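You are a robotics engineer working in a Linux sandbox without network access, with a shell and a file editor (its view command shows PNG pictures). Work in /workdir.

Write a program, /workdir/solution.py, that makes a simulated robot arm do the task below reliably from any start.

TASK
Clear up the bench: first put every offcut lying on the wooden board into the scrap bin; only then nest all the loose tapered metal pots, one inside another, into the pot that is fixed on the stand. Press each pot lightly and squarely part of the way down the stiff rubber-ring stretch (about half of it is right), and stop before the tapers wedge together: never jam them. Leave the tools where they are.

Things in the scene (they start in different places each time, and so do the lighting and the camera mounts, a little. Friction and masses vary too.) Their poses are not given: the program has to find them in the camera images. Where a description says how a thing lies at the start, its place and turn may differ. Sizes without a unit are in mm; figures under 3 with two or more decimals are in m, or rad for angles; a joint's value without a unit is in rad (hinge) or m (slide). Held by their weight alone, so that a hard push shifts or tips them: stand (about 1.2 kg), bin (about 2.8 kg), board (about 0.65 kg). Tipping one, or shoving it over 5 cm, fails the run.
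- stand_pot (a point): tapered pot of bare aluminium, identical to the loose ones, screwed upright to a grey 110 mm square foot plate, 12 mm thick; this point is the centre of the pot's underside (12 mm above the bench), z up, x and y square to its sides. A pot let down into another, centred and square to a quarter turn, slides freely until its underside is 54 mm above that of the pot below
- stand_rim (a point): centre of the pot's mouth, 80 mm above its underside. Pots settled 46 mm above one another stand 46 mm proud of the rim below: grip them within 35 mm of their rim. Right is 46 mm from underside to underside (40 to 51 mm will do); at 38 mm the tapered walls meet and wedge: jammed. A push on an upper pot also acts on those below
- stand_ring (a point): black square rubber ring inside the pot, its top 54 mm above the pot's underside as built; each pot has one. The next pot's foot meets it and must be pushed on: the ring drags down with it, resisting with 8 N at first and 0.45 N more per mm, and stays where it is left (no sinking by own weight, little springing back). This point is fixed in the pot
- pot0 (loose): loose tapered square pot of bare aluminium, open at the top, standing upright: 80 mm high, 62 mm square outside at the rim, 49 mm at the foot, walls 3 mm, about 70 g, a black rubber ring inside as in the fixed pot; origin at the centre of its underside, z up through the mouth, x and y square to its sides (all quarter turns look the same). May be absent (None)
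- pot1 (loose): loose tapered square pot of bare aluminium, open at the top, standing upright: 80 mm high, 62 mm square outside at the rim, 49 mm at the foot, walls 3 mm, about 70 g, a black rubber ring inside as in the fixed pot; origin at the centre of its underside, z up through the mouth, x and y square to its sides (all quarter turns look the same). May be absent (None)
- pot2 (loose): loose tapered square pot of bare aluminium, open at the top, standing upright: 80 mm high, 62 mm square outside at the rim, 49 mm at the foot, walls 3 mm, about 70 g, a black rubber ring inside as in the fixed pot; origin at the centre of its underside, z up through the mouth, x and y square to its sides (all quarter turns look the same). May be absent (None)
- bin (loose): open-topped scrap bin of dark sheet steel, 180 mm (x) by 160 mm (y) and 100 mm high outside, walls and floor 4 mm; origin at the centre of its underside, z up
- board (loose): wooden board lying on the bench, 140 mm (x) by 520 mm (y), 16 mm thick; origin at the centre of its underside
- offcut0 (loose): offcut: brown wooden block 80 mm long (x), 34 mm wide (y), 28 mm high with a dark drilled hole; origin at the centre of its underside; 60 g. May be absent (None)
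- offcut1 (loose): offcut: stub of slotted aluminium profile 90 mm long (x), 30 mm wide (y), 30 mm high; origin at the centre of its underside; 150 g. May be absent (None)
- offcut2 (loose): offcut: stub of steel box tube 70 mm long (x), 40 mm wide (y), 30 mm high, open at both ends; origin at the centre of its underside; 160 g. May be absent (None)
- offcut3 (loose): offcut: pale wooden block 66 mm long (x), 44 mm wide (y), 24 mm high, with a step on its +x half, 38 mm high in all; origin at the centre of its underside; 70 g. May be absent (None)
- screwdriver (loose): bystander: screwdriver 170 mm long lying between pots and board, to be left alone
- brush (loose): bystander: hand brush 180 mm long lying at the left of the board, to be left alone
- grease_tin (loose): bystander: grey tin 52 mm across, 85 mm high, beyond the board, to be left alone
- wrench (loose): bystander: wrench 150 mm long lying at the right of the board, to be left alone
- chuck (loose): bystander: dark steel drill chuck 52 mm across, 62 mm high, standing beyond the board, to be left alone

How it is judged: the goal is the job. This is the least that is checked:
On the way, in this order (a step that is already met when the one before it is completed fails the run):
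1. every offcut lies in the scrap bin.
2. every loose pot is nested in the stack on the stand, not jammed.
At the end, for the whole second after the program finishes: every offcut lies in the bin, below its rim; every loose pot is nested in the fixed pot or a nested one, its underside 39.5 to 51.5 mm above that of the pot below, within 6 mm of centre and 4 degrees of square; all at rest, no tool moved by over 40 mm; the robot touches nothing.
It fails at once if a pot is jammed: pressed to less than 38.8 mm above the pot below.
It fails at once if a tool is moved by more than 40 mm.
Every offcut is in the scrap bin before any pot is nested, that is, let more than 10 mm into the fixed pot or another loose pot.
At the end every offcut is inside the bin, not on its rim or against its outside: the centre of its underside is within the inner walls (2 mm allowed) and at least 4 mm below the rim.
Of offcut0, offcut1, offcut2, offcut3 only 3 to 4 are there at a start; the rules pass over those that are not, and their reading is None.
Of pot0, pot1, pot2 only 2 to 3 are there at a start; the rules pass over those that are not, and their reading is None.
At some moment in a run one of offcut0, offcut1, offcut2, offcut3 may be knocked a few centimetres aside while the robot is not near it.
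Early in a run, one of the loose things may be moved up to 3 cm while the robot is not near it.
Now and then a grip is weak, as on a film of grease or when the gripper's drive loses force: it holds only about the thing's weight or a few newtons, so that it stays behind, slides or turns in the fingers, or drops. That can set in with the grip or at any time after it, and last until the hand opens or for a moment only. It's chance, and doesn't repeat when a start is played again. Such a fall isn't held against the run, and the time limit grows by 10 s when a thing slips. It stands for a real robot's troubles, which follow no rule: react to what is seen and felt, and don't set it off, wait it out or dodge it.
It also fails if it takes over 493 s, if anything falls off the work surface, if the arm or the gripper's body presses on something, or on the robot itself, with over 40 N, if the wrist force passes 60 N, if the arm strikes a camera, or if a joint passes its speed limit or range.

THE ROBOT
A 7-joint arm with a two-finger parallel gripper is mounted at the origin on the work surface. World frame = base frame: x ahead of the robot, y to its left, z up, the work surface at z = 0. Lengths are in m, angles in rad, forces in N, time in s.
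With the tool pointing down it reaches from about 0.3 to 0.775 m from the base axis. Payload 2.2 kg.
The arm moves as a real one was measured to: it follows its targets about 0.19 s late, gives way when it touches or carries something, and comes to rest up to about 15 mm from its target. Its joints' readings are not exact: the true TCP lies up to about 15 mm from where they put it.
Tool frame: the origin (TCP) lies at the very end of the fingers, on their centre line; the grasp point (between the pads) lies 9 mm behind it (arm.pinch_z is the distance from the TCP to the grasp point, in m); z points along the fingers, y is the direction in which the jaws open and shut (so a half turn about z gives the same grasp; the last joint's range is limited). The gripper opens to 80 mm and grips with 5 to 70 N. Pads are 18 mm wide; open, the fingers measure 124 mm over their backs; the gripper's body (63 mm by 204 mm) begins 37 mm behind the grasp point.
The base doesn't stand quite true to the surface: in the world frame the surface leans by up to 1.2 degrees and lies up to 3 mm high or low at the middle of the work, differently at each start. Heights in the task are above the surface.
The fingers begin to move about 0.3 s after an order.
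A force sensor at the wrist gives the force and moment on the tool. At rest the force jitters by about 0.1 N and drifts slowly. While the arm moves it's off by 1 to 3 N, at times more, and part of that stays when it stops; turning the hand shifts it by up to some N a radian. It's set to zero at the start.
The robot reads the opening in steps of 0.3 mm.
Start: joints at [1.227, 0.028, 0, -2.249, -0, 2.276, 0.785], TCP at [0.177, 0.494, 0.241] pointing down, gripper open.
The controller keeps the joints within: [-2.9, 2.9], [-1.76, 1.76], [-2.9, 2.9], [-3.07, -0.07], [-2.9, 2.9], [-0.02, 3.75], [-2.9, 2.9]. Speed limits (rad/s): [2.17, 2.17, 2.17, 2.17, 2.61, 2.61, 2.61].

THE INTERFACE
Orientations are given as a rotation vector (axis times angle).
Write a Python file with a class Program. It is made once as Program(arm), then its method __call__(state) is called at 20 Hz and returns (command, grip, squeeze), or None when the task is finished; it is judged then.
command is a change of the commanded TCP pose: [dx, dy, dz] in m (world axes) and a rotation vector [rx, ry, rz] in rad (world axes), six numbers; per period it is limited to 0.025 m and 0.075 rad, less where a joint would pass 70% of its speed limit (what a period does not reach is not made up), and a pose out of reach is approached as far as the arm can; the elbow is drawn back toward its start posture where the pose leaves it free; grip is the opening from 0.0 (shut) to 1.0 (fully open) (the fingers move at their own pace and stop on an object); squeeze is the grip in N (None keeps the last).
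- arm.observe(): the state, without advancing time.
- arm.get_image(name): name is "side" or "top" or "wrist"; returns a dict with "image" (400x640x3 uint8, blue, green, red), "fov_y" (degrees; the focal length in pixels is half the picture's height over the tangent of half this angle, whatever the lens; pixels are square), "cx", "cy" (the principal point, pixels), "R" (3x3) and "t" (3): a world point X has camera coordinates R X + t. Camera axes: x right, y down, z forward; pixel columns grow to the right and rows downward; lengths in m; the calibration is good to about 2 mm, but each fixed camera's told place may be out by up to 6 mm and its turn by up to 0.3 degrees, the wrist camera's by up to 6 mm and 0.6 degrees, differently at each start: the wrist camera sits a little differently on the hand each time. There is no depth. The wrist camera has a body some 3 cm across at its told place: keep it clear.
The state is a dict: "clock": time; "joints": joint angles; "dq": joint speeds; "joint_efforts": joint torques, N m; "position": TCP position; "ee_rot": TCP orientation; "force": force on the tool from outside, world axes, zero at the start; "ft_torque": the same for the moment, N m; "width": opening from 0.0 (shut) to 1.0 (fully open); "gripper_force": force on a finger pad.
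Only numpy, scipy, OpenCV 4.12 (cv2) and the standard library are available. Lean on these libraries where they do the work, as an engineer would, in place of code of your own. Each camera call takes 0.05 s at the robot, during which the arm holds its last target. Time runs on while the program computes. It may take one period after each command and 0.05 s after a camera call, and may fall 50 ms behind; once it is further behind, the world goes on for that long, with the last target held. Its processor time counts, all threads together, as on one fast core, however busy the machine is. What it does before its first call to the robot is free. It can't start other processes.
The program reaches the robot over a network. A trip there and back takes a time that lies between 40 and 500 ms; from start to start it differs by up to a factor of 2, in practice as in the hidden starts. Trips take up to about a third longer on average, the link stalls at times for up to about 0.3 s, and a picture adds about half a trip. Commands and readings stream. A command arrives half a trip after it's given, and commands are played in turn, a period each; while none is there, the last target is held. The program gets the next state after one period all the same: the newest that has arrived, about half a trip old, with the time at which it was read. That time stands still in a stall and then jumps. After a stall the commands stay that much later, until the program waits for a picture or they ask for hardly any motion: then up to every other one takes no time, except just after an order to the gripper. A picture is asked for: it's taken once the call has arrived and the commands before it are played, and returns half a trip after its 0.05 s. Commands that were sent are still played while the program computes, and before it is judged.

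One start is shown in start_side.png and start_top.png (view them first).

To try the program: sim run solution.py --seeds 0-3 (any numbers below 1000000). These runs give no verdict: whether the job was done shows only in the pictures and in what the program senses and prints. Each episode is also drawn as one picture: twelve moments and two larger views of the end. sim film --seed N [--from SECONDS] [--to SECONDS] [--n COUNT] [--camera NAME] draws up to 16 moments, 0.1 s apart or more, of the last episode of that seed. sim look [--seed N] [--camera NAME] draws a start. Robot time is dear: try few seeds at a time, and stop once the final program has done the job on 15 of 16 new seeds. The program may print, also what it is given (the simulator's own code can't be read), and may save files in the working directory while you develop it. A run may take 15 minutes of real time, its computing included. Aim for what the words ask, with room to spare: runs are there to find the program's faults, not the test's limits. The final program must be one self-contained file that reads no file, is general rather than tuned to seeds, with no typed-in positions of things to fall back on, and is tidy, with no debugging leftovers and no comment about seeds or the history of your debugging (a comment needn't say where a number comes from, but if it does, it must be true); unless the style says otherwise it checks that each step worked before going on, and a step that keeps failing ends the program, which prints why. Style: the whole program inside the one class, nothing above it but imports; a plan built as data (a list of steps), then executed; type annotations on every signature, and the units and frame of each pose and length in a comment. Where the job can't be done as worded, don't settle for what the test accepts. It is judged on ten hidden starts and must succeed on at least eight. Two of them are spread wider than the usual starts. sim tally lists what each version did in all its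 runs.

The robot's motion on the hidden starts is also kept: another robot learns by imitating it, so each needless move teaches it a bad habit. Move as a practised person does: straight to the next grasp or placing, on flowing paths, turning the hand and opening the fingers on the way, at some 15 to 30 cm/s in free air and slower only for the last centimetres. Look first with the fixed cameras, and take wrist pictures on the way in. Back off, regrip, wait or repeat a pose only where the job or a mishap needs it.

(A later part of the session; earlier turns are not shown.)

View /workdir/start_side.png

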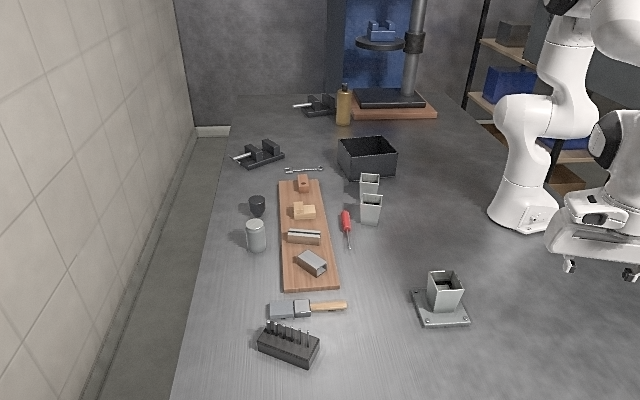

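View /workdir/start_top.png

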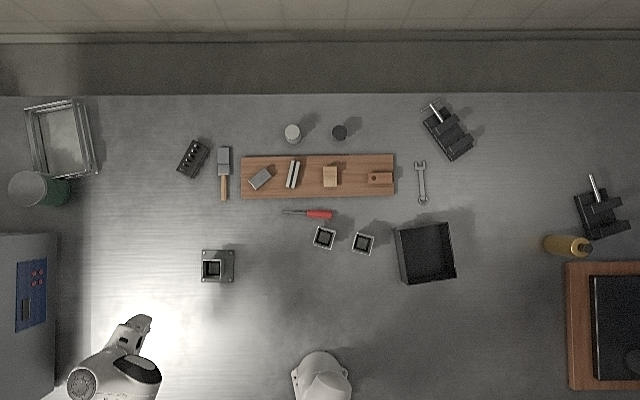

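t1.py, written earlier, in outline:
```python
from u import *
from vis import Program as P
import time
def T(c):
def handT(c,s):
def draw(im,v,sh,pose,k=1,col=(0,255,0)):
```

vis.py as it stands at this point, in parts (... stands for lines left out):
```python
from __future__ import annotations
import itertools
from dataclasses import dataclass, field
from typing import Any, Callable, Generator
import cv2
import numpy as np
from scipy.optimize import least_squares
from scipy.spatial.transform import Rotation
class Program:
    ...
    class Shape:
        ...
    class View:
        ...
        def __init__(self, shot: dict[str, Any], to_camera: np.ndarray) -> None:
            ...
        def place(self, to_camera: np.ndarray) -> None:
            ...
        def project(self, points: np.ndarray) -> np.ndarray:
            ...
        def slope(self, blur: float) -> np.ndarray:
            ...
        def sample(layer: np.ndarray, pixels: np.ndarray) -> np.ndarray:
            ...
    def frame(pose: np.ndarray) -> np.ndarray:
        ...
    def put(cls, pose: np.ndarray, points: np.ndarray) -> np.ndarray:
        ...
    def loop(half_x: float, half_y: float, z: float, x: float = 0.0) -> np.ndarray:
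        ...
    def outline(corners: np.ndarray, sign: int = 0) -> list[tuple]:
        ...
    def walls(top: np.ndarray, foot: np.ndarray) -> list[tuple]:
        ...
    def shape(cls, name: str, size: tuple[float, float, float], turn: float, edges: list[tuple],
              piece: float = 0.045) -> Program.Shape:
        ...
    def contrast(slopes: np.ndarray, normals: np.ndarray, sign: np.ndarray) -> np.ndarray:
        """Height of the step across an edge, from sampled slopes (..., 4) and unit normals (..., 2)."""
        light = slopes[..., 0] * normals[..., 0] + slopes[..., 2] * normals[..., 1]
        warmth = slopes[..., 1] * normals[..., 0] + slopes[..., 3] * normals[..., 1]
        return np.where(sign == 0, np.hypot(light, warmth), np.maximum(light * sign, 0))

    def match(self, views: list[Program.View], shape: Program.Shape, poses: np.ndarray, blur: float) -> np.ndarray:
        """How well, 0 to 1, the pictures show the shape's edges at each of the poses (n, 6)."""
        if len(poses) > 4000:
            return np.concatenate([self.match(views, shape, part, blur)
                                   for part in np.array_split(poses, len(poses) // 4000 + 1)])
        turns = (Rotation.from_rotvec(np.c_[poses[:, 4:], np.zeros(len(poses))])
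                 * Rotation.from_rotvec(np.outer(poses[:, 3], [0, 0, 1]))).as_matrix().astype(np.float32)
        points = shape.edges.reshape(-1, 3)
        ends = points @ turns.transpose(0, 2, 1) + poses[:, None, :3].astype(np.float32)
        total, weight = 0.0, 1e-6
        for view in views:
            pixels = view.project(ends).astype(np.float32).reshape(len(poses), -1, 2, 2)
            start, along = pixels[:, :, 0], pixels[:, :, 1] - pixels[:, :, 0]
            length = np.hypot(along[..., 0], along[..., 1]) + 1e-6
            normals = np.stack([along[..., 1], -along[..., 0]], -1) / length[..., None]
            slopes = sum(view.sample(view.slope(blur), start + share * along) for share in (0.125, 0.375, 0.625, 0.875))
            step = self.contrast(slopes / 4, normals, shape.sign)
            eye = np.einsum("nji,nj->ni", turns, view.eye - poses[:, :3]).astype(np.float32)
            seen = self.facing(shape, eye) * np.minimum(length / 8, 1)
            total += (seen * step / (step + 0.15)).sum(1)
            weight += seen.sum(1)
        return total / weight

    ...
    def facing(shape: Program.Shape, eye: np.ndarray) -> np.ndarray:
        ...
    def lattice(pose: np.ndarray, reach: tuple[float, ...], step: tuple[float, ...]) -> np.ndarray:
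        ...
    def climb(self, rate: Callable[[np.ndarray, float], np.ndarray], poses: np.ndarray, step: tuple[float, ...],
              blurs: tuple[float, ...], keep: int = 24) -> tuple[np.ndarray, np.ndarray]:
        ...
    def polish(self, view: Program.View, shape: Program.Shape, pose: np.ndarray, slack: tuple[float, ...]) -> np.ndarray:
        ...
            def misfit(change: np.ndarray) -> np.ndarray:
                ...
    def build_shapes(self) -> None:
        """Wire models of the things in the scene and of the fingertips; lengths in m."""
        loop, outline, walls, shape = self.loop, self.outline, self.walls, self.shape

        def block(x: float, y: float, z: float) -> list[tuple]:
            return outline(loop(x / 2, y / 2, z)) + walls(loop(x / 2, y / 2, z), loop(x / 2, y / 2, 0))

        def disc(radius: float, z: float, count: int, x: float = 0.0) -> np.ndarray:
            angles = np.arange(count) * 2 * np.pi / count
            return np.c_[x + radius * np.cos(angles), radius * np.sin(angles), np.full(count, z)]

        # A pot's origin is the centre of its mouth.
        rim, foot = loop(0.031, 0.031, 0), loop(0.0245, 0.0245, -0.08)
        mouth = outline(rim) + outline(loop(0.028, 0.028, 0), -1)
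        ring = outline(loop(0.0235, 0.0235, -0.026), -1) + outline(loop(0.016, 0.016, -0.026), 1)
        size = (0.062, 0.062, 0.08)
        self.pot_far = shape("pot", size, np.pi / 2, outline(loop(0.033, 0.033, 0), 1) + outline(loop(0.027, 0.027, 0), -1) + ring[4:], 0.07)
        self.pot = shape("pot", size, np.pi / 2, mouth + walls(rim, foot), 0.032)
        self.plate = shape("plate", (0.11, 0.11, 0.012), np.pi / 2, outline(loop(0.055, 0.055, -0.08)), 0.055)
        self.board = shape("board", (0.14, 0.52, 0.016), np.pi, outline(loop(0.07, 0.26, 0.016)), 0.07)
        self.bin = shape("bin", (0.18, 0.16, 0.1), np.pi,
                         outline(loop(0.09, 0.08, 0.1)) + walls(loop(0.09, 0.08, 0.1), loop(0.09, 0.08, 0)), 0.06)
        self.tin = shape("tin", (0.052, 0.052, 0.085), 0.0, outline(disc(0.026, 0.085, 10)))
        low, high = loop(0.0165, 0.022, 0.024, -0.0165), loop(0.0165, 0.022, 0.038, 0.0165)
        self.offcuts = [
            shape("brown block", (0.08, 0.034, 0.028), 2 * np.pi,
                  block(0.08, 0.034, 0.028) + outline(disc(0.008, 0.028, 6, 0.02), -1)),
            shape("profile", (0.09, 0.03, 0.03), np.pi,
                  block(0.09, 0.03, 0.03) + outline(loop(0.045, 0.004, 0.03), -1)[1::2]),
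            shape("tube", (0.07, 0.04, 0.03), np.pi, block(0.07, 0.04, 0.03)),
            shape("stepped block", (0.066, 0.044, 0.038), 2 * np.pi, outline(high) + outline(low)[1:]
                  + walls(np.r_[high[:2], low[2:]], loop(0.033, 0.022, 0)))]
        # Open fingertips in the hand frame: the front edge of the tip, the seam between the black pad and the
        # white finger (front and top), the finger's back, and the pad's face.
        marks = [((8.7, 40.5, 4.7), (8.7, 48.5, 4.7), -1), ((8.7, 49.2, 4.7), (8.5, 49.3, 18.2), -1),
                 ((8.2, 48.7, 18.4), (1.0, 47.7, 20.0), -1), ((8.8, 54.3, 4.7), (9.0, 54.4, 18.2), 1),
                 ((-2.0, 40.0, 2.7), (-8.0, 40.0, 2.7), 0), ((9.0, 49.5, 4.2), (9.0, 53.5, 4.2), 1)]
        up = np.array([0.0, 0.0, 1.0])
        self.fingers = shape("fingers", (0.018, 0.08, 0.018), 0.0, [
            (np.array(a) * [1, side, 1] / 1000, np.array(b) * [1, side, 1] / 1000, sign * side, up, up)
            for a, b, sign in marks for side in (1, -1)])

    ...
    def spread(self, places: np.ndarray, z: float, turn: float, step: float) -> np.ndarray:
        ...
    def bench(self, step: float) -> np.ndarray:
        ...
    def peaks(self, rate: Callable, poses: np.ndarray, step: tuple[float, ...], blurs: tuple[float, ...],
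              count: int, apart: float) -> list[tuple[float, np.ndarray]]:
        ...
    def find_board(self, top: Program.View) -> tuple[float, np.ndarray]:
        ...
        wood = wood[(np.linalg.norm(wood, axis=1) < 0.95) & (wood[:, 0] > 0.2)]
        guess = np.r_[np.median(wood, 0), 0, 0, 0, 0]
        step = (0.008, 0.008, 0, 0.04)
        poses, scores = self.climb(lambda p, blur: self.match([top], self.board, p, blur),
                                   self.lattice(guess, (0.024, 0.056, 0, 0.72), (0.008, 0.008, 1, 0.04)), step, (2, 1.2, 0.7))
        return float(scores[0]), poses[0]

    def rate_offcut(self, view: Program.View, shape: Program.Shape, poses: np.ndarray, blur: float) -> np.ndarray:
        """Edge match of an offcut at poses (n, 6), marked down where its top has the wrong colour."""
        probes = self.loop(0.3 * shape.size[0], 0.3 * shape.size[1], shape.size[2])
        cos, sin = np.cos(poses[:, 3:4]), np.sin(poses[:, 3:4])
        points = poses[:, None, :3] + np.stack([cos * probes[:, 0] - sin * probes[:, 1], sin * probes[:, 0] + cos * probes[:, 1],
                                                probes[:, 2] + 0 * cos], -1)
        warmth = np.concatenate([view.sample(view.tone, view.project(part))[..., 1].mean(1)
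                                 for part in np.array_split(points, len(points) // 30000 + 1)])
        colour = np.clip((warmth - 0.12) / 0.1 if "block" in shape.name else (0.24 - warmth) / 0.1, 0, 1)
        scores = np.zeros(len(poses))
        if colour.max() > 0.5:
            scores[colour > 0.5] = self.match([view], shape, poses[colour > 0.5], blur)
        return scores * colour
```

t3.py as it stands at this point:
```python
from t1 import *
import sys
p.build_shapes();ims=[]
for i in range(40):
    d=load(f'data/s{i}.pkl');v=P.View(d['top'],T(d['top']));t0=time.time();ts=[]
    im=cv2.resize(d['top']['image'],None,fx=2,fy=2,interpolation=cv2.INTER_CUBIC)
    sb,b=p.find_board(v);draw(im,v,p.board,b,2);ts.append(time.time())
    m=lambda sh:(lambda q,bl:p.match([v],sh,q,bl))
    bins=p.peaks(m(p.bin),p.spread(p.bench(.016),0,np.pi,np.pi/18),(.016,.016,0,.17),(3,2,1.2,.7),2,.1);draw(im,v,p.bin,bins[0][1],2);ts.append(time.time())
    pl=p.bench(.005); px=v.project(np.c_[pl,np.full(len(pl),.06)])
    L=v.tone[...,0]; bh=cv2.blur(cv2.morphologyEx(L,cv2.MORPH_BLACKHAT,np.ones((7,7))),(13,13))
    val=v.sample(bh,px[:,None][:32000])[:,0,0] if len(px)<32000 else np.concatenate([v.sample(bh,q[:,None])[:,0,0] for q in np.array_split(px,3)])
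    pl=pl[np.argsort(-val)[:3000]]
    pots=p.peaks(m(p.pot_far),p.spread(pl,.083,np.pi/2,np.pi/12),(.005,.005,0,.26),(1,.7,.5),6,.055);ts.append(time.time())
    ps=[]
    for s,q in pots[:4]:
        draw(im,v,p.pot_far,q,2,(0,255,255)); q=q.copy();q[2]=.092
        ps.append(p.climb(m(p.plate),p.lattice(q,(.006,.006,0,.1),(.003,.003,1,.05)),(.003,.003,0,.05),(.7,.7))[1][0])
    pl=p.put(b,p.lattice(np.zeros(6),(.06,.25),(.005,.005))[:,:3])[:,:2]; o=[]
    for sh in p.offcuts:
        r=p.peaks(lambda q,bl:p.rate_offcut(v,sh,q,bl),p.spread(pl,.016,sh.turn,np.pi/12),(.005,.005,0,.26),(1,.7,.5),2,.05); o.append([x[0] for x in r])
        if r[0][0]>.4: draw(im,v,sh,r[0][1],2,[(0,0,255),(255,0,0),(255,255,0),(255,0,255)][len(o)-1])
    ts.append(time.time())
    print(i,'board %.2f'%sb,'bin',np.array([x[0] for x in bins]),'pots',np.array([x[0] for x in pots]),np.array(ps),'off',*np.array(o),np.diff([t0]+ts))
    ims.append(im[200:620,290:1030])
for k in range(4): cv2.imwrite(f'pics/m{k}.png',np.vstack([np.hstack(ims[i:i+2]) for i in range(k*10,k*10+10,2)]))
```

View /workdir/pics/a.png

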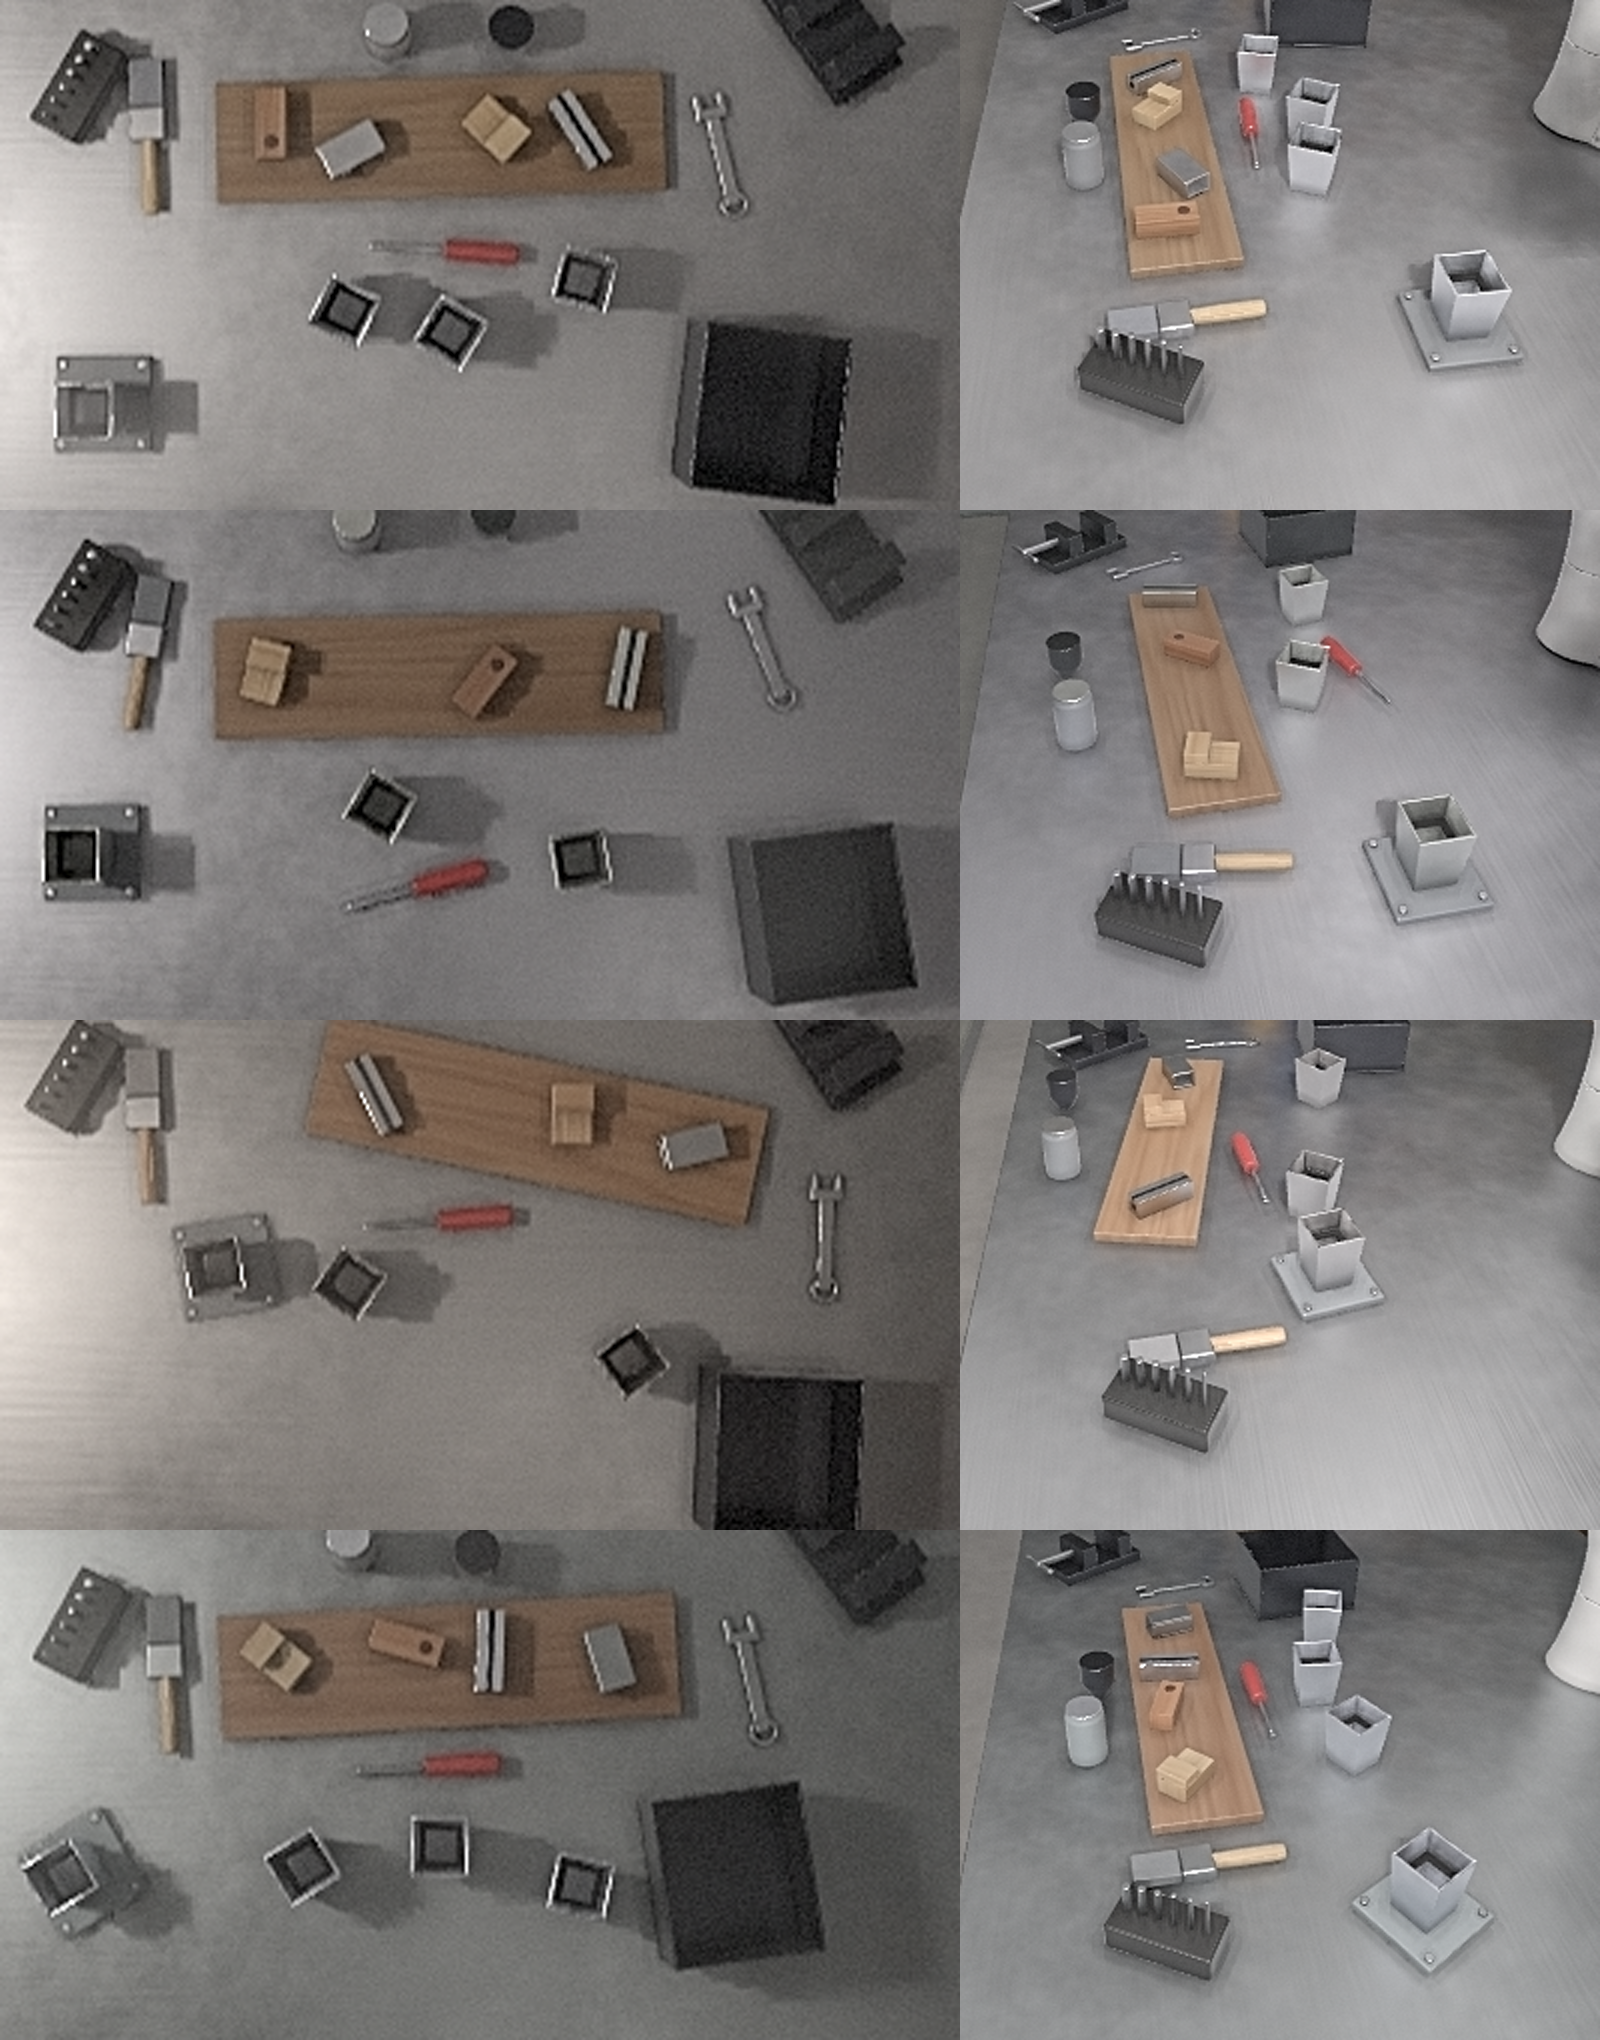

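```bash
cd /workdir; python3 - <<'E'
s=open('vis.py').read()
s=s.replace('''        return np.where(sign == 0, np.hypot(light, warmth), np.maximum(light * sign, 0))''','''        return np.where(sign == 0, np.hypot(light, warmth), np.maximum(np.where(sign == 2, warmth, light * sign), 0))''')
s=s.replace("outline(loop(0.07, 0.26, 0.016))","outline(loop(0.07, 0.26, 0.016), 2)")
s=s.replace("total += (seen * step / (step + 0.15)).sum(1)","total += (seen * np.log(0.15 + step / (step + 0.15))).sum(1)")
s=s.replace("        return total / weight","        return np.exp(total / weight) - 0.15")
s=s.replace("np.minimum(length / 8, 1)","np.minimum(length / 4, 1)")
s=s.replace('''        self.plate = shape("plate", (0.11, 0.11, 0.012), np.pi / 2, outline(loop(0.055, 0.055, -0.08)), 0.055)
''','''        self.plate = shape("plate", (0.11, 0.11, 0.012), np.pi / 2, outline(loop(0.055, 0.055, -0.08)), 0.055)
        self.pot_side = shape("pot", size, np.pi / 2, outline(rim) + walls(rim, foot))
        self.stand_side = shape("pot", size, np.pi / 2, outline(rim) + walls(rim, foot) + outline(loop(0.055, 0.055, -0.08)), 0.055)
''')
a=s.index("    def rate_offcut(")
s=s[:a]+'''    def top_tones(self, view: Program.View, shape: Program.Shape, poses: np.ndarray) -> np.ndarray:
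        """Brightness and warmth (n, 4, 2) at four spots on the top of an offcut at poses (n, 6)."""
        spots = self.loop(0.3 * shape.size[0], 0.3 * shape.size[1], shape.size[2])
        turned = (spots[:, 0] + 1j * spots[:, 1]) * np.exp(1j * poses[:, 3:4])
        points = poses[:, None, :3] + np.stack([turned.real, turned.imag, np.full(turned.shape, shape.size[2])], -1)
        return np.concatenate([view.sample(view.tone, view.project(part))
                               for part in np.array_split(points, len(points) // 30000 + 1)])

    def rate_offcut(self, view: Program.View, shape: Program.Shape, poses: np.ndarray, blur: float, ground: float) -> np.ndarray:
        """Edge match of an offcut at poses (n, 6), marked down where its top has the wrong colour."""
        tones = self.top_tones(view, shape, poses)
        if "block" in shape.name:
            lit = np.sort(tones[..., 0], 1)[:, 1:].mean(1) - ground
            colour = np.clip((tones[..., 1].min(1) - 0.1) / 0.1, 0, 1) * np.clip(1.4 + lit / 0.3, 0, 1)
        else:
            colour = np.clip((0.3 - tones[..., 1].max(1)) / 0.1, 0, 1)
        scores = np.zeros(len(poses))
        if colour.max() > 0.5:
            scores[colour > 0.5] = self.match([view], shape, poses[colour > 0.5], blur)
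        return scores * colour

    def confirm(self, rate: Callable, pose: np.ndarray) -> float:
        step = (0.004, 0.004, 0, 0.1)
        return float(self.climb(rate, self.lattice(pose, (0.016, 0.024, 0, 0), (0.004, 0.004, 1, 1)), step, (1, 0.7), 6)[1][0])
'''
open('vis.py','w').write(s)
E
cat > t3.py <<'E'
from t1 import *
import sys
p.build_shapes();ims=[]
for i in range(40):
    d=load(f'data/s{i}.pkl');v=P.View(d['top'],T(d['top']));sd=P.View(d['side'],T(d['side']));t0=time.time();ts=[]
    im=cv2.resize(d['top']['image'],None,fx=2,fy=2,interpolation=cv2.INTER_CUBIC)
    sb,b=p.find_board(v);draw(im,v,p.board,b,2);ts.append(time.time())
    m=lambda sh,v=v:(lambda q,bl:p.match([v],sh,q,bl))
    bins=p.peaks(m(p.bin),p.spread(p.bench(.02),0,np.pi,np.pi/15),(.02,.02,0,.2),(3,2),1,.1)
    bs=[p.climb(m(p.bin),p.lattice(bins[0][1]+[0,0,0,k,0,0],(.016,.016,0,.1),(.004,.004,1,.05)),(.004,.004,0,.05),(1,.7)) for k in (0,np.pi/2)]
    bins=sorted([(s[0],q[0]) for q,s in bs],key=lambda x:-x[0])
    draw(im,v,p.bin,bins[0][1],2);ts.append(time.time())
    pl=p.bench(.005); px=v.project(np.c_[pl,np.full(len(pl),.06)])
    L=v.tone[...,0]; bh=cv2.blur(cv2.morphologyEx(L,cv2.MORPH_BLACKHAT,np.ones((7,7))),(13,13))
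    val=np.concatenate([v.sample(bh,q[:,None])[:,0,0] for q in np.array_split(px,3)])
    pl=pl[np.argsort(-val)[:6000]]
    pots=p.peaks(m(p.pot_far),p.spread(pl,.083,np.pi/2,np.pi/12),(.005,.005,0,.26),(1,.7,.5),7,.055);ts.append(time.time())
    ps=[]
    for s,q in pots:
        if s>.45: draw(im,v,p.pot_far,q,2,(0,255,255))
        q2=q.copy();q2[2]=.092
        ps.append([s,p.confirm(m(p.pot_side,sd),q),p.climb(m(p.plate),p.lattice(q2,(.006,.006,0,.1),(.003,.003,1,.05)),(.003,.003,0,.05),(.7,.7))[1][0],p.confirm(m(p.stand_side,sd),q2)])
    pl=p.put(b,p.lattice(np.zeros(6),(.06,.25),(.005,.005))[:,:3]+[0,0,.016]); o=[]
    g=np.median(v.sample(v.tone,v.project(pl)[None])[0,:,0]);g2=np.median(sd.sample(sd.tone,sd.project(pl)[None])[0,:,0]);taken=[]
    for k in (1,2,3,0):
        sh=p.offcuts[k]
        r=p.peaks(lambda q,bl:p.rate_offcut(v,sh,q,bl,g),p.spread(pl[:,:2],.016,sh.turn,np.pi/12),(.005,.005,0,.26),(1,.7,.5),2,.05)
        o.append([[x[0],p.confirm(lambda q,bl:p.rate_offcut(sd,sh,q,bl,g2),x[1]),p.top_tones(v,sh,x[1][None])[0,:,0].mean()-g] for x in r])
        if r[0][0]>.3: draw(im,v,sh,r[0][1],2,[(0,0,255),(255,0,0),(255,255,0),(255,0,255)][k])
    ts.append(time.time())
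    f=lambda a:' | '.join(' '.join('%2d'%(x*100) for x in r) for r in a)
    print(i,'board %.2f'%sb,'bin',np.array([x[0] for x in bins]),'pots',f(ps),'\n      off',' || '.join(f(x) for x in o),np.diff([t0]+ts))
    ims.append(im[200:620,290:1030])
for k in range(4): cv2.imwrite(f'pics/m{k}.png',np.vstack([np.hstack(ims[i:i+2]) for i in range(k*10,k*10+10,2)]))
E
export OMP_NUM_THREADS=1 OPENBLAS_NUM_THREADS=1; python3 t3.py
```

View /workdir/pics/m0.png

```text
0 board 0.53 bin [0.89 0.64] pots 79 56 25 41 | 73 63 24 40 | 72 57 49 57 | 39 33 38 29 | 36  7 42  6 | 32 26 37 26 | 30 22 29 24 
      off 87 58 46 | 42 31  2 || 78 61 11 | 69 44 35 || 56 39 -20 | 56 33 -19 || 76 53  5 | 51 43 -19 [0.09 0.47 0.31 0.76]
1 board 0.53 bin [0.7  0.69] pots 69 56 57 53 | 66 50 21 36 | 65 54 12 35 | 64 48 17 33 | 38 48 28 41 | 36 52 41 42 | 32 30 23 29 
      off 80 69 30 | 41 40 26 || 83 62 21 | 55 48 17 || 80 64 30 | 54 56 -3 || 59 46 -4 | 57 49 26 [0.07 0.47 0.27 0.74]
2 board 0.36 bin [0.79 0.66] pots 71 50 22 32 | 68 55 26 32 | 67 69 27 45 | 46 44 66 42 | 36 37 27 31 | 35  8 34  7 | 34 26 35 26 
      off 79 63 32 | 50 39 15 || 77 53 10 | 54 45 34 || 61 38 -5 | 53 37 -13 || 73 56 15 | 52 38  5 [0.07 0.43 0.25 0.88]
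3 board 0.36 bin [0.81 0.64] pots 65 55 29 43 | 62 57 57 55 | 58 58 17 36 | 42 11 35  8 | 38 33 42 32 | 35 43 35 38 | 33 28 38 24 
      off 82 66 39 | 42 43 26 || 76 57 18 | 63 47 39 || 82 40 29 | 57 34 -19 || 67 47 -4 | 58 33  3 [0.08 0.44 0.3  0.76]
4 board 0.35 bin [0.83 0.68] pots 76 67 26 41 | 71 54 58 52 | 70 67 14 35 | 41 10 36  8 | 33 20 37 20 | 31 29 39 32 | 30 27 35 27 
      off 81 58 38 | 40 30  6 || 75 56  7 | 66 41  8 || 78 35 13 | 55 35 -22 || 52 28 -21 | 51 30 -21 [0.08 0.46 0.31 0.86]
5 board 0.13 bin [0.72 0.62] pots 80 50 23 38 | 77 65 50 62 | 73 69 19 48 | 66 58 27 43 | 35 24 27 27 | 31 34 48 33 | 30 34 37 31 
      off 83 67 30 | 60 39 -52 || 78 56 -95 | 61 47 16 || 54  0 -20 | 54 22 -17 || 54 33 -19 | 48 19 -20 [0.08 0.44 0.31 0.68]
6 board 0.45 bin [0.71 0.54] pots 67 69 45 61 | 61 68 16 43 | 61 62 13 37 | 60 57 16 44 | 31  7 52  6 | 30 49 32 42 | 30 46 29 41 
      off 80 72 45 | 29 34 27 || 83 57 23 | 56 54 28 || 80 56 30 | 47 38 -15 || 71 48  6 | 48 31 -2 [0.08 0.43 0.27 0.8 ]
7 board 0.54 bin [0.81 0.59] pots 70 52 21 32 | 68 67 20 39 | 49 56 72 52 | 43 10 43  7 | 32 39 36 31 | 29 27 38 28 | 29 40 35 33 
      off 84 61 35 | 38 35 14 || 78 61  3 | 59 45 11 || 77 62 25 | 58 39 -22 || 56 39 -16 | 55 23 -20 [0.07 0.44 0.28 0.8 ]
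8 board 0.58 bin [0.84 0.7 ] pots 81 56 55 56 | 78 63 22 41 | 64 55 21 38 | 56 60 17 38 | 40 12 38 11 | 33 21 33 19 | 30 32 39 29 
      off 85 59 41 | 55 44  9 || 83 64 27 | 57 48 31 || 55  0 -19 | 50 29 -10 || 73 39  7 | 48 28 -21 [0.06 0.41 0.3  0.85]
9 board 0.54 bin [0.83 0.64] pots 68 50 22 29 | 62 48 62 41 | 58 65 15 35 | 56 50 30 31 | 34 40 36 33 | 32 28 26 28 | 30 35 29 31 
      off 80 61 22 | 36 28  1 || 62 42  3 | 32 34  4 || 72 49 24 | 50 35 -21 || 67 46 -3 | 46 28 -17 [0.08 0.46 0.31 0.93]
10 board 0.36 bin [0.72 0.53] pots 77 54 59 51 | 66 58 18 35 | 63 62 13 41 | 38  8 43  6 | 28 31 34 27 | 25 24 32 23 | 24 40 42 32 
      off 84 55 35 | 39 37 12 || 76 54  9 | 62 45 12 || 50  0 -18 | 47 21 -9 || 68 43 16 | 49 22 -24 [0.07 0.45 0.32 0.81]
11 board 0.41 bin [0.84 0.7 ] pots 75 57 59 51 | 65 55 23 34 | 62 57 19 33 | 62 43 18 25 | 35 27 36 22 | 35  8 30  6 | 31 20 29 17 
      off 36 23 19 | 28 31 -1 || 81 54 17 | 26 36  1 || 81 59 29 | 54  0 -16 || 72 46  3 | 61 32 -7 [0.08 0.5  0.28 0.92]
12 board 0.53 bin [0.83 0.68] pots 80 58 53 56 | 73 63 29 41 | 70 70 17 38 | 32 36 25 29 | 31  8 38  6 | 27 47 48 42 | 25 42 36 38 
      off 32 33 -15 | 28 29  3 || 77 62 13 | 36 16 13 || 66 50 10 | 47 41 -23 || 63 56 -8 | 54 47 -12 [0.07 0.4  0.33 1.02]
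13 board 0.53 bin [0.79 0.58] pots 58 48 21 31 | 58 64 16 40 | 57 50 18 31 | 57 54 55 48 | 34 29 27 28 | 34  8 36  6 | 29 35 32 26 
      off 82 70 37 | 38 29 30 || 80 61 16 | 56 49  7 || 71 56 36 | 50  0 -20 || 54 29 -10 | 49 36 11 [0.09 0.53 0.27 0.73]
14 board 0.38 bin [0.81 0.63] pots 66 52 61 49 | 65 65 14 39 | 54 57 16 35 | 35 41 30 38 | 32 32 33 28 | 32 37 33 32 | 30 43 35 34 
      off 83 68 30 | 32 42 15 || 80 60 12 | 63 53 20 || 76 64 30 | 56 41 -18 || 68 53  0 | 62 38 -9 [0.07 0.43 0.28 0.84]
15 board 0.52 bin [0.65 0.55] pots 66 61 56 51 | 59 54 17 34 | 55 54 21 39 | 29  7 31  5 | 29 24 26 26 | 26 38 35 35 | 26 27 18 27 
      off 81 60 20 | 31 33 19 || 80 56 17 | 55 49  9 || 67 41 14 | 51  0 -19 || 61 49  7 | 47 32  0 [0.08 0.49 0.29 0.81]
16 board 0.55 bin [0.83 0.56] pots 74 59 23 40 | 74 77 18 48 | 73 68 17 39 | 71 64 60 61 | 34 44 51 37 | 33 33 43 31 | 30 31 39 27 
      off 34 33 17 | 26 30 -20 || 79 58 11 | 43 24 -5 || 77 53 24 | 58 49 -12 || 75 65 20 | 55 35 -5 [0.06 0.46 0.29 0.9 ]
17 board 0.46 bin [0.71 0.49] pots 74 61 27 38 | 71 62 19 36 | 69 64 22 40 | 69 68 53 64 | 31 40 44 33 | 28 43 30 32 | 27 29 31 28 
      off 82 61 32 | 40 47  1 || 72 63  5 | 58 58 13 || 75 59 32 | 49 30 -15 || 51 31 -14 | 47 18 -17 [0.07 0.41 0.28 0.78]
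18 board 0.54 bin [0.8  0.68] pots 67 63 17 34 | 61 63 12 39 | 60 58 56 49 | 34 36 52 29 | 30 25 30 26 | 30  7 44  6 | 30 19 39 19 
      off 79 64 28 | 37 24 23 || 78 60 11 | 64 46  8 || 70 48 19 | 56 42 -9 || 52 25  3 | 52 41 -13 [0.08 0.43 0.27 0.82]
19 board 0.31 bin [0.8  0.63] pots 76 54 19 41 | 74 70 18 43 | 63 70 15 43 | 58 59 59 50 | 36 34 23 28 | 32  9 41  7 | 27 23 23 25 
      off 83 64 50 | 35 26 -3 || 75 55 31 | 62 48 12 || 76 49 20 | 58 38 -20 || 71 53  5 | 57 42 -13 [0.08 0.43 0.28 0.84]
20 board 0.55 bin [0.75 0.49] pots 65 58 23 38 | 57 48 74 44 | 56 57 13 33 | 45  9 39  9 | 34 31 51 32 | 32 29 44 28 | 25 24 54 29 
      off 84 51 38 | 37 20  1 || 63 44 27 | 48 39  9 || 73 49 23 | 48 26 -18 || 71 44  6 | 58 24 -20 [0.07 0.46 0.28 0.91]
21 board 0.50 bin [0.8  0.61] pots 58 56 18 38 | 51 65 14 39 | 50 55 49 55 | 34  8 34  6 | 30 42 26 39 | 28 22 23 26 | 26 14 25 16 
      off 78 65 23 | 38 35  6 || 73 58  5 | 54 43 26 || 69 45 14 | 53  0 -15 || 50 27 -13 | 49 36 -15 [0.07 0.49 0.3  0.89]
22 board 0.58 bin [0.7  0.66] pots 74 61 19 41 | 71 51 30 36 | 68 60 55 56 | 44 52 22 32 | 42 34 36 28 | 31  7 42  6 | 28 32 35 28 
      off 87 60 53 | 46 39 17 || 85 55 29 | 71 50 25 || 56 48 -3 | 54  0 -5 || 71 62  9 | 54 38 -24 [0.07 0.42 0.3  0.83]
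23 board 0.55 bin [0.86 0.68] pots 81 59 60 57 | 75 61 18 42 | 75 59 29 48 | 64 54 16 31 | 34  9 49  8 | 34 21 32 25 | 29 35 46 34 
      off 85 62 41 | 34 29 21 || 59 47 18 | 36 36  3 || 78 59 22 | 50 38 -22 || 62 48 -20 | 52 34 -6 [0.07 0.43 0.28 0.86]
24 board 0.48 bin [0.76 0.62] pots 76 66 23 38 | 70 73 22 47 | 65 60 13 36 | 50 54 66 48 | 38  6 33  6 | 37 45 43 38 | 33 47 40 38 
      off 83 61 34 | 43 31 11 || 81 57 30 | 62 54 10 || 76 56 28 | 62 48 -17 || 69 58 22 | 57 43 -25 [0.07 0.45 0.28 0.76]
25 board 0.49 bin [0.6  0.57] pots 69 67 42 62 | 68 56 16 33 | 66 54 26 36 | 65 53 24 40 | 28 42 30 33 | 26 39 35 34 | 25 22 39 24 
      off 80 64 33 | 30 26 -19 || 73 52  8 | 57 49 11 || 73 62 35 | 48 49 -6 || 68 53  7 | 50 36 -11 [0.07 0.43 0.28 0.83]
26 board 0.55 bin [0.71 0.63] pots 77 57 26 41 | 74 60 49 56 | 69 62 26 39 | 60 65 22 40 | 31 38 24 33 | 29 27 24 23 | 28 41 32 33 
      off 83 63 42 | 34  0 16 || 77 48  5 | 61 45 13 || 82 40 30 | 47  0 -18 || 64 30  0 | 50 29 -10 [0.07 0.41 0.29 0.87]
27 board 0.50 bin [0.77 0.55] pots 64 46 26 30 | 62 62 17 43 | 56 55 70 50 | 55 66 20 38 | 38  8 37  7 | 36 34 26 31 | 29 47 35 39 
      off 82 64 33 | 37 37 34 || 84 56 25 | 61 52 10 || 79 55 34 | 52 17 -5 || 69 54  1 | 59 34 -6 [0.07 0.45 0.31 0.77]
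28 board 0.35 bin [0.8  0.69] pots 83 65 26 37 | 79 72 49 62 | 78 64 23 50 | 33 12 37  9 | 29 39 38 34 | 28 33 53 32 | 27 39 29 29 
      off 83 73 41 | 43 30 12 || 80 56 15 | 64 57 29 || 52 45 -23 | 50 39 -20 || 69 56  0 | 46 27 -19 [0.07 0.47 0.3  0.82]
29 board 0.57 bin [0.81 0.71] pots 72 65 67 53 | 72 55 33 39 | 70 50 25 31 | 64 52 20 33 | 48  9 43  7 | 37 39 33 35 | 34 39 42 33 
      off 86 60 41 | 34 26 17 || 79 61 18 | 66 43  3 || 79 36 28 | 62 36 -28 || 73 50 13 | 56 30 -1 [0.07 0.43 0.28 0.81]
30 board 0.54 bin [0.66 0.56] pots 73 61 53 54 | 59 53 14 33 | 56 62 26 40 | 33 33 21 32 | 32 30 30 30 | 27 30 33 29 | 24 40 39 34 
      off 83 62 31 | 38 35 16 || 80 64 27 | 62 50 18 || 70 57 29 | 58 45 -15 || 72 58  9 | 61 30 -18 [0.08 0.42 0.3  0.84]
31 board 0.36 bin [0.82 0.66] pots 66 48 27 37 | 63 60 13 40 | 56 55 14 32 | 52 45 57 40 | 37 38 39 29 | 36 11 46 10 | 29 35 28 31 
      off 84 64 38 | 39 34 25 || 83 54 21 | 69 48 13 || 80 42 31 | 61 38 -17 || 62 43  4 | 58 26 -2 [0.07 0.42 0.29 0.8 ]
32 board 0.33 bin [0.85 0.71] pots 82 59 59 52 | 77 52 28 37 | 73 55 23 36 | 35 29 28 26 | 34  7 44  6 | 31 34 44 30 | 28 20 27 23 
      off 44 21 -4 | 32 26 32 || 81 57 30 | 51 35 -16 || 79 36 25 | 53 31 -26 || 71 46  4 | 61 27 -13 [0.07 0.42 0.32 1.05]
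33 board 0.54 bin [0.77 0.64] pots 68 69 15 37 | 55 46 17 29 | 52 53 75 47 | 32 35 56 30 | 32 15 22 17 | 32 27 50 24 | 32 14 24 11 
      off 82 54 32 | 37 27  4 || 78 58 13 | 58 46 14 || 74 52 16 | 51  0 -13 || 68 48  8 | 52 33 -2 [0.08 0.4  0.28 0.89]
34 board 0.48 bin [0.69 0.52] pots 80 53 23 36 | 77 63 52 61 | 74 68 12 38 | 29 40 29 30 | 29 34 27 35 | 28 22 17 19 | 24 22 20 21 
      off 83 58 48 | 44 50 31 || 78 57 21 | 58 50 27 || 51 38 -18 | 45  0 -19 || 73 56 11 | 44 35 -1 [0.08 0.45 0.3  0.82]
35 board 0.47 bin [0.75 0.56] pots 72 53 17 32 | 70 64 19 41 | 68 79 16 47 | 58 48 54 43 | 32 42 36 39 | 29 22 20 21 | 24 25 30 27 
      off 82 62 36 | 42 49 14 || 77 53  5 | 59 50 13 || 75 48 32 | 51 16 -14 || 71 55 15 | 50 26  0 [0.08 0.49 0.27 0.75]
36 board 0.53 bin [0.73 0.56] pots 71 63 61 69 | 68 58 18 35 | 67 68 22 49 | 42 52 35 41 | 28 28 34 28 | 27 26 29 26 | 26 35 32 33 
      off 82 63 33 | 34 31  0 || 78 71  0 | 60 52  1 || 73 34 32 | 53 29 -21 || 67 48  7 | 56 27 -14 [0.07 0.47 0.31 0.86]
37 board 0.52 bin [0.84 0.66] pots 79 77 18 42 | 65 58 29 42 | 59 61 68 59 | 34 10 39  7 | 33 35 38 32 | 32 30 40 28 | 30 21 26 21 
      off 84 69 46 | 40 37 -5 || 68 61 -5 | 59 42 30 || 77 56 15 | 61 44 -27 || 75 58  0 | 51 33 -19 [0.09 0.45 0.29 0.9 ]
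38 board 0.51 bin [0.67 0.63] pots 67 60 29 38 | 65 53 24 38 | 63 51 49 47 | 35 40 28 37 | 30  6 34  5 | 29 18 20 16 | 28 41 25 32 
      off 79 63 27 | 39 33 12 || 80 60  9 | 53 49 30 || 76 63 23 | 58 40 -8 || 71 57 14 | 54 36  2 [0.07 0.42 0.27 0.8 ]
39 board 0.38 bin [0.82 0.61] pots 68 64 20 42 | 60 62 28 38 | 56 55 79 46 | 50 56 21 35 | 33 32 47 32 | 31 23 30 27 | 30  7 37  6 
      off 86 59 59 | 38 25 45 || 66 42 38 | 49 35  3 || 76 59 20 | 55 31 -15 || 72 39  4 | 53 21 -26 [0.07 0.42 0.26 0.89]
```

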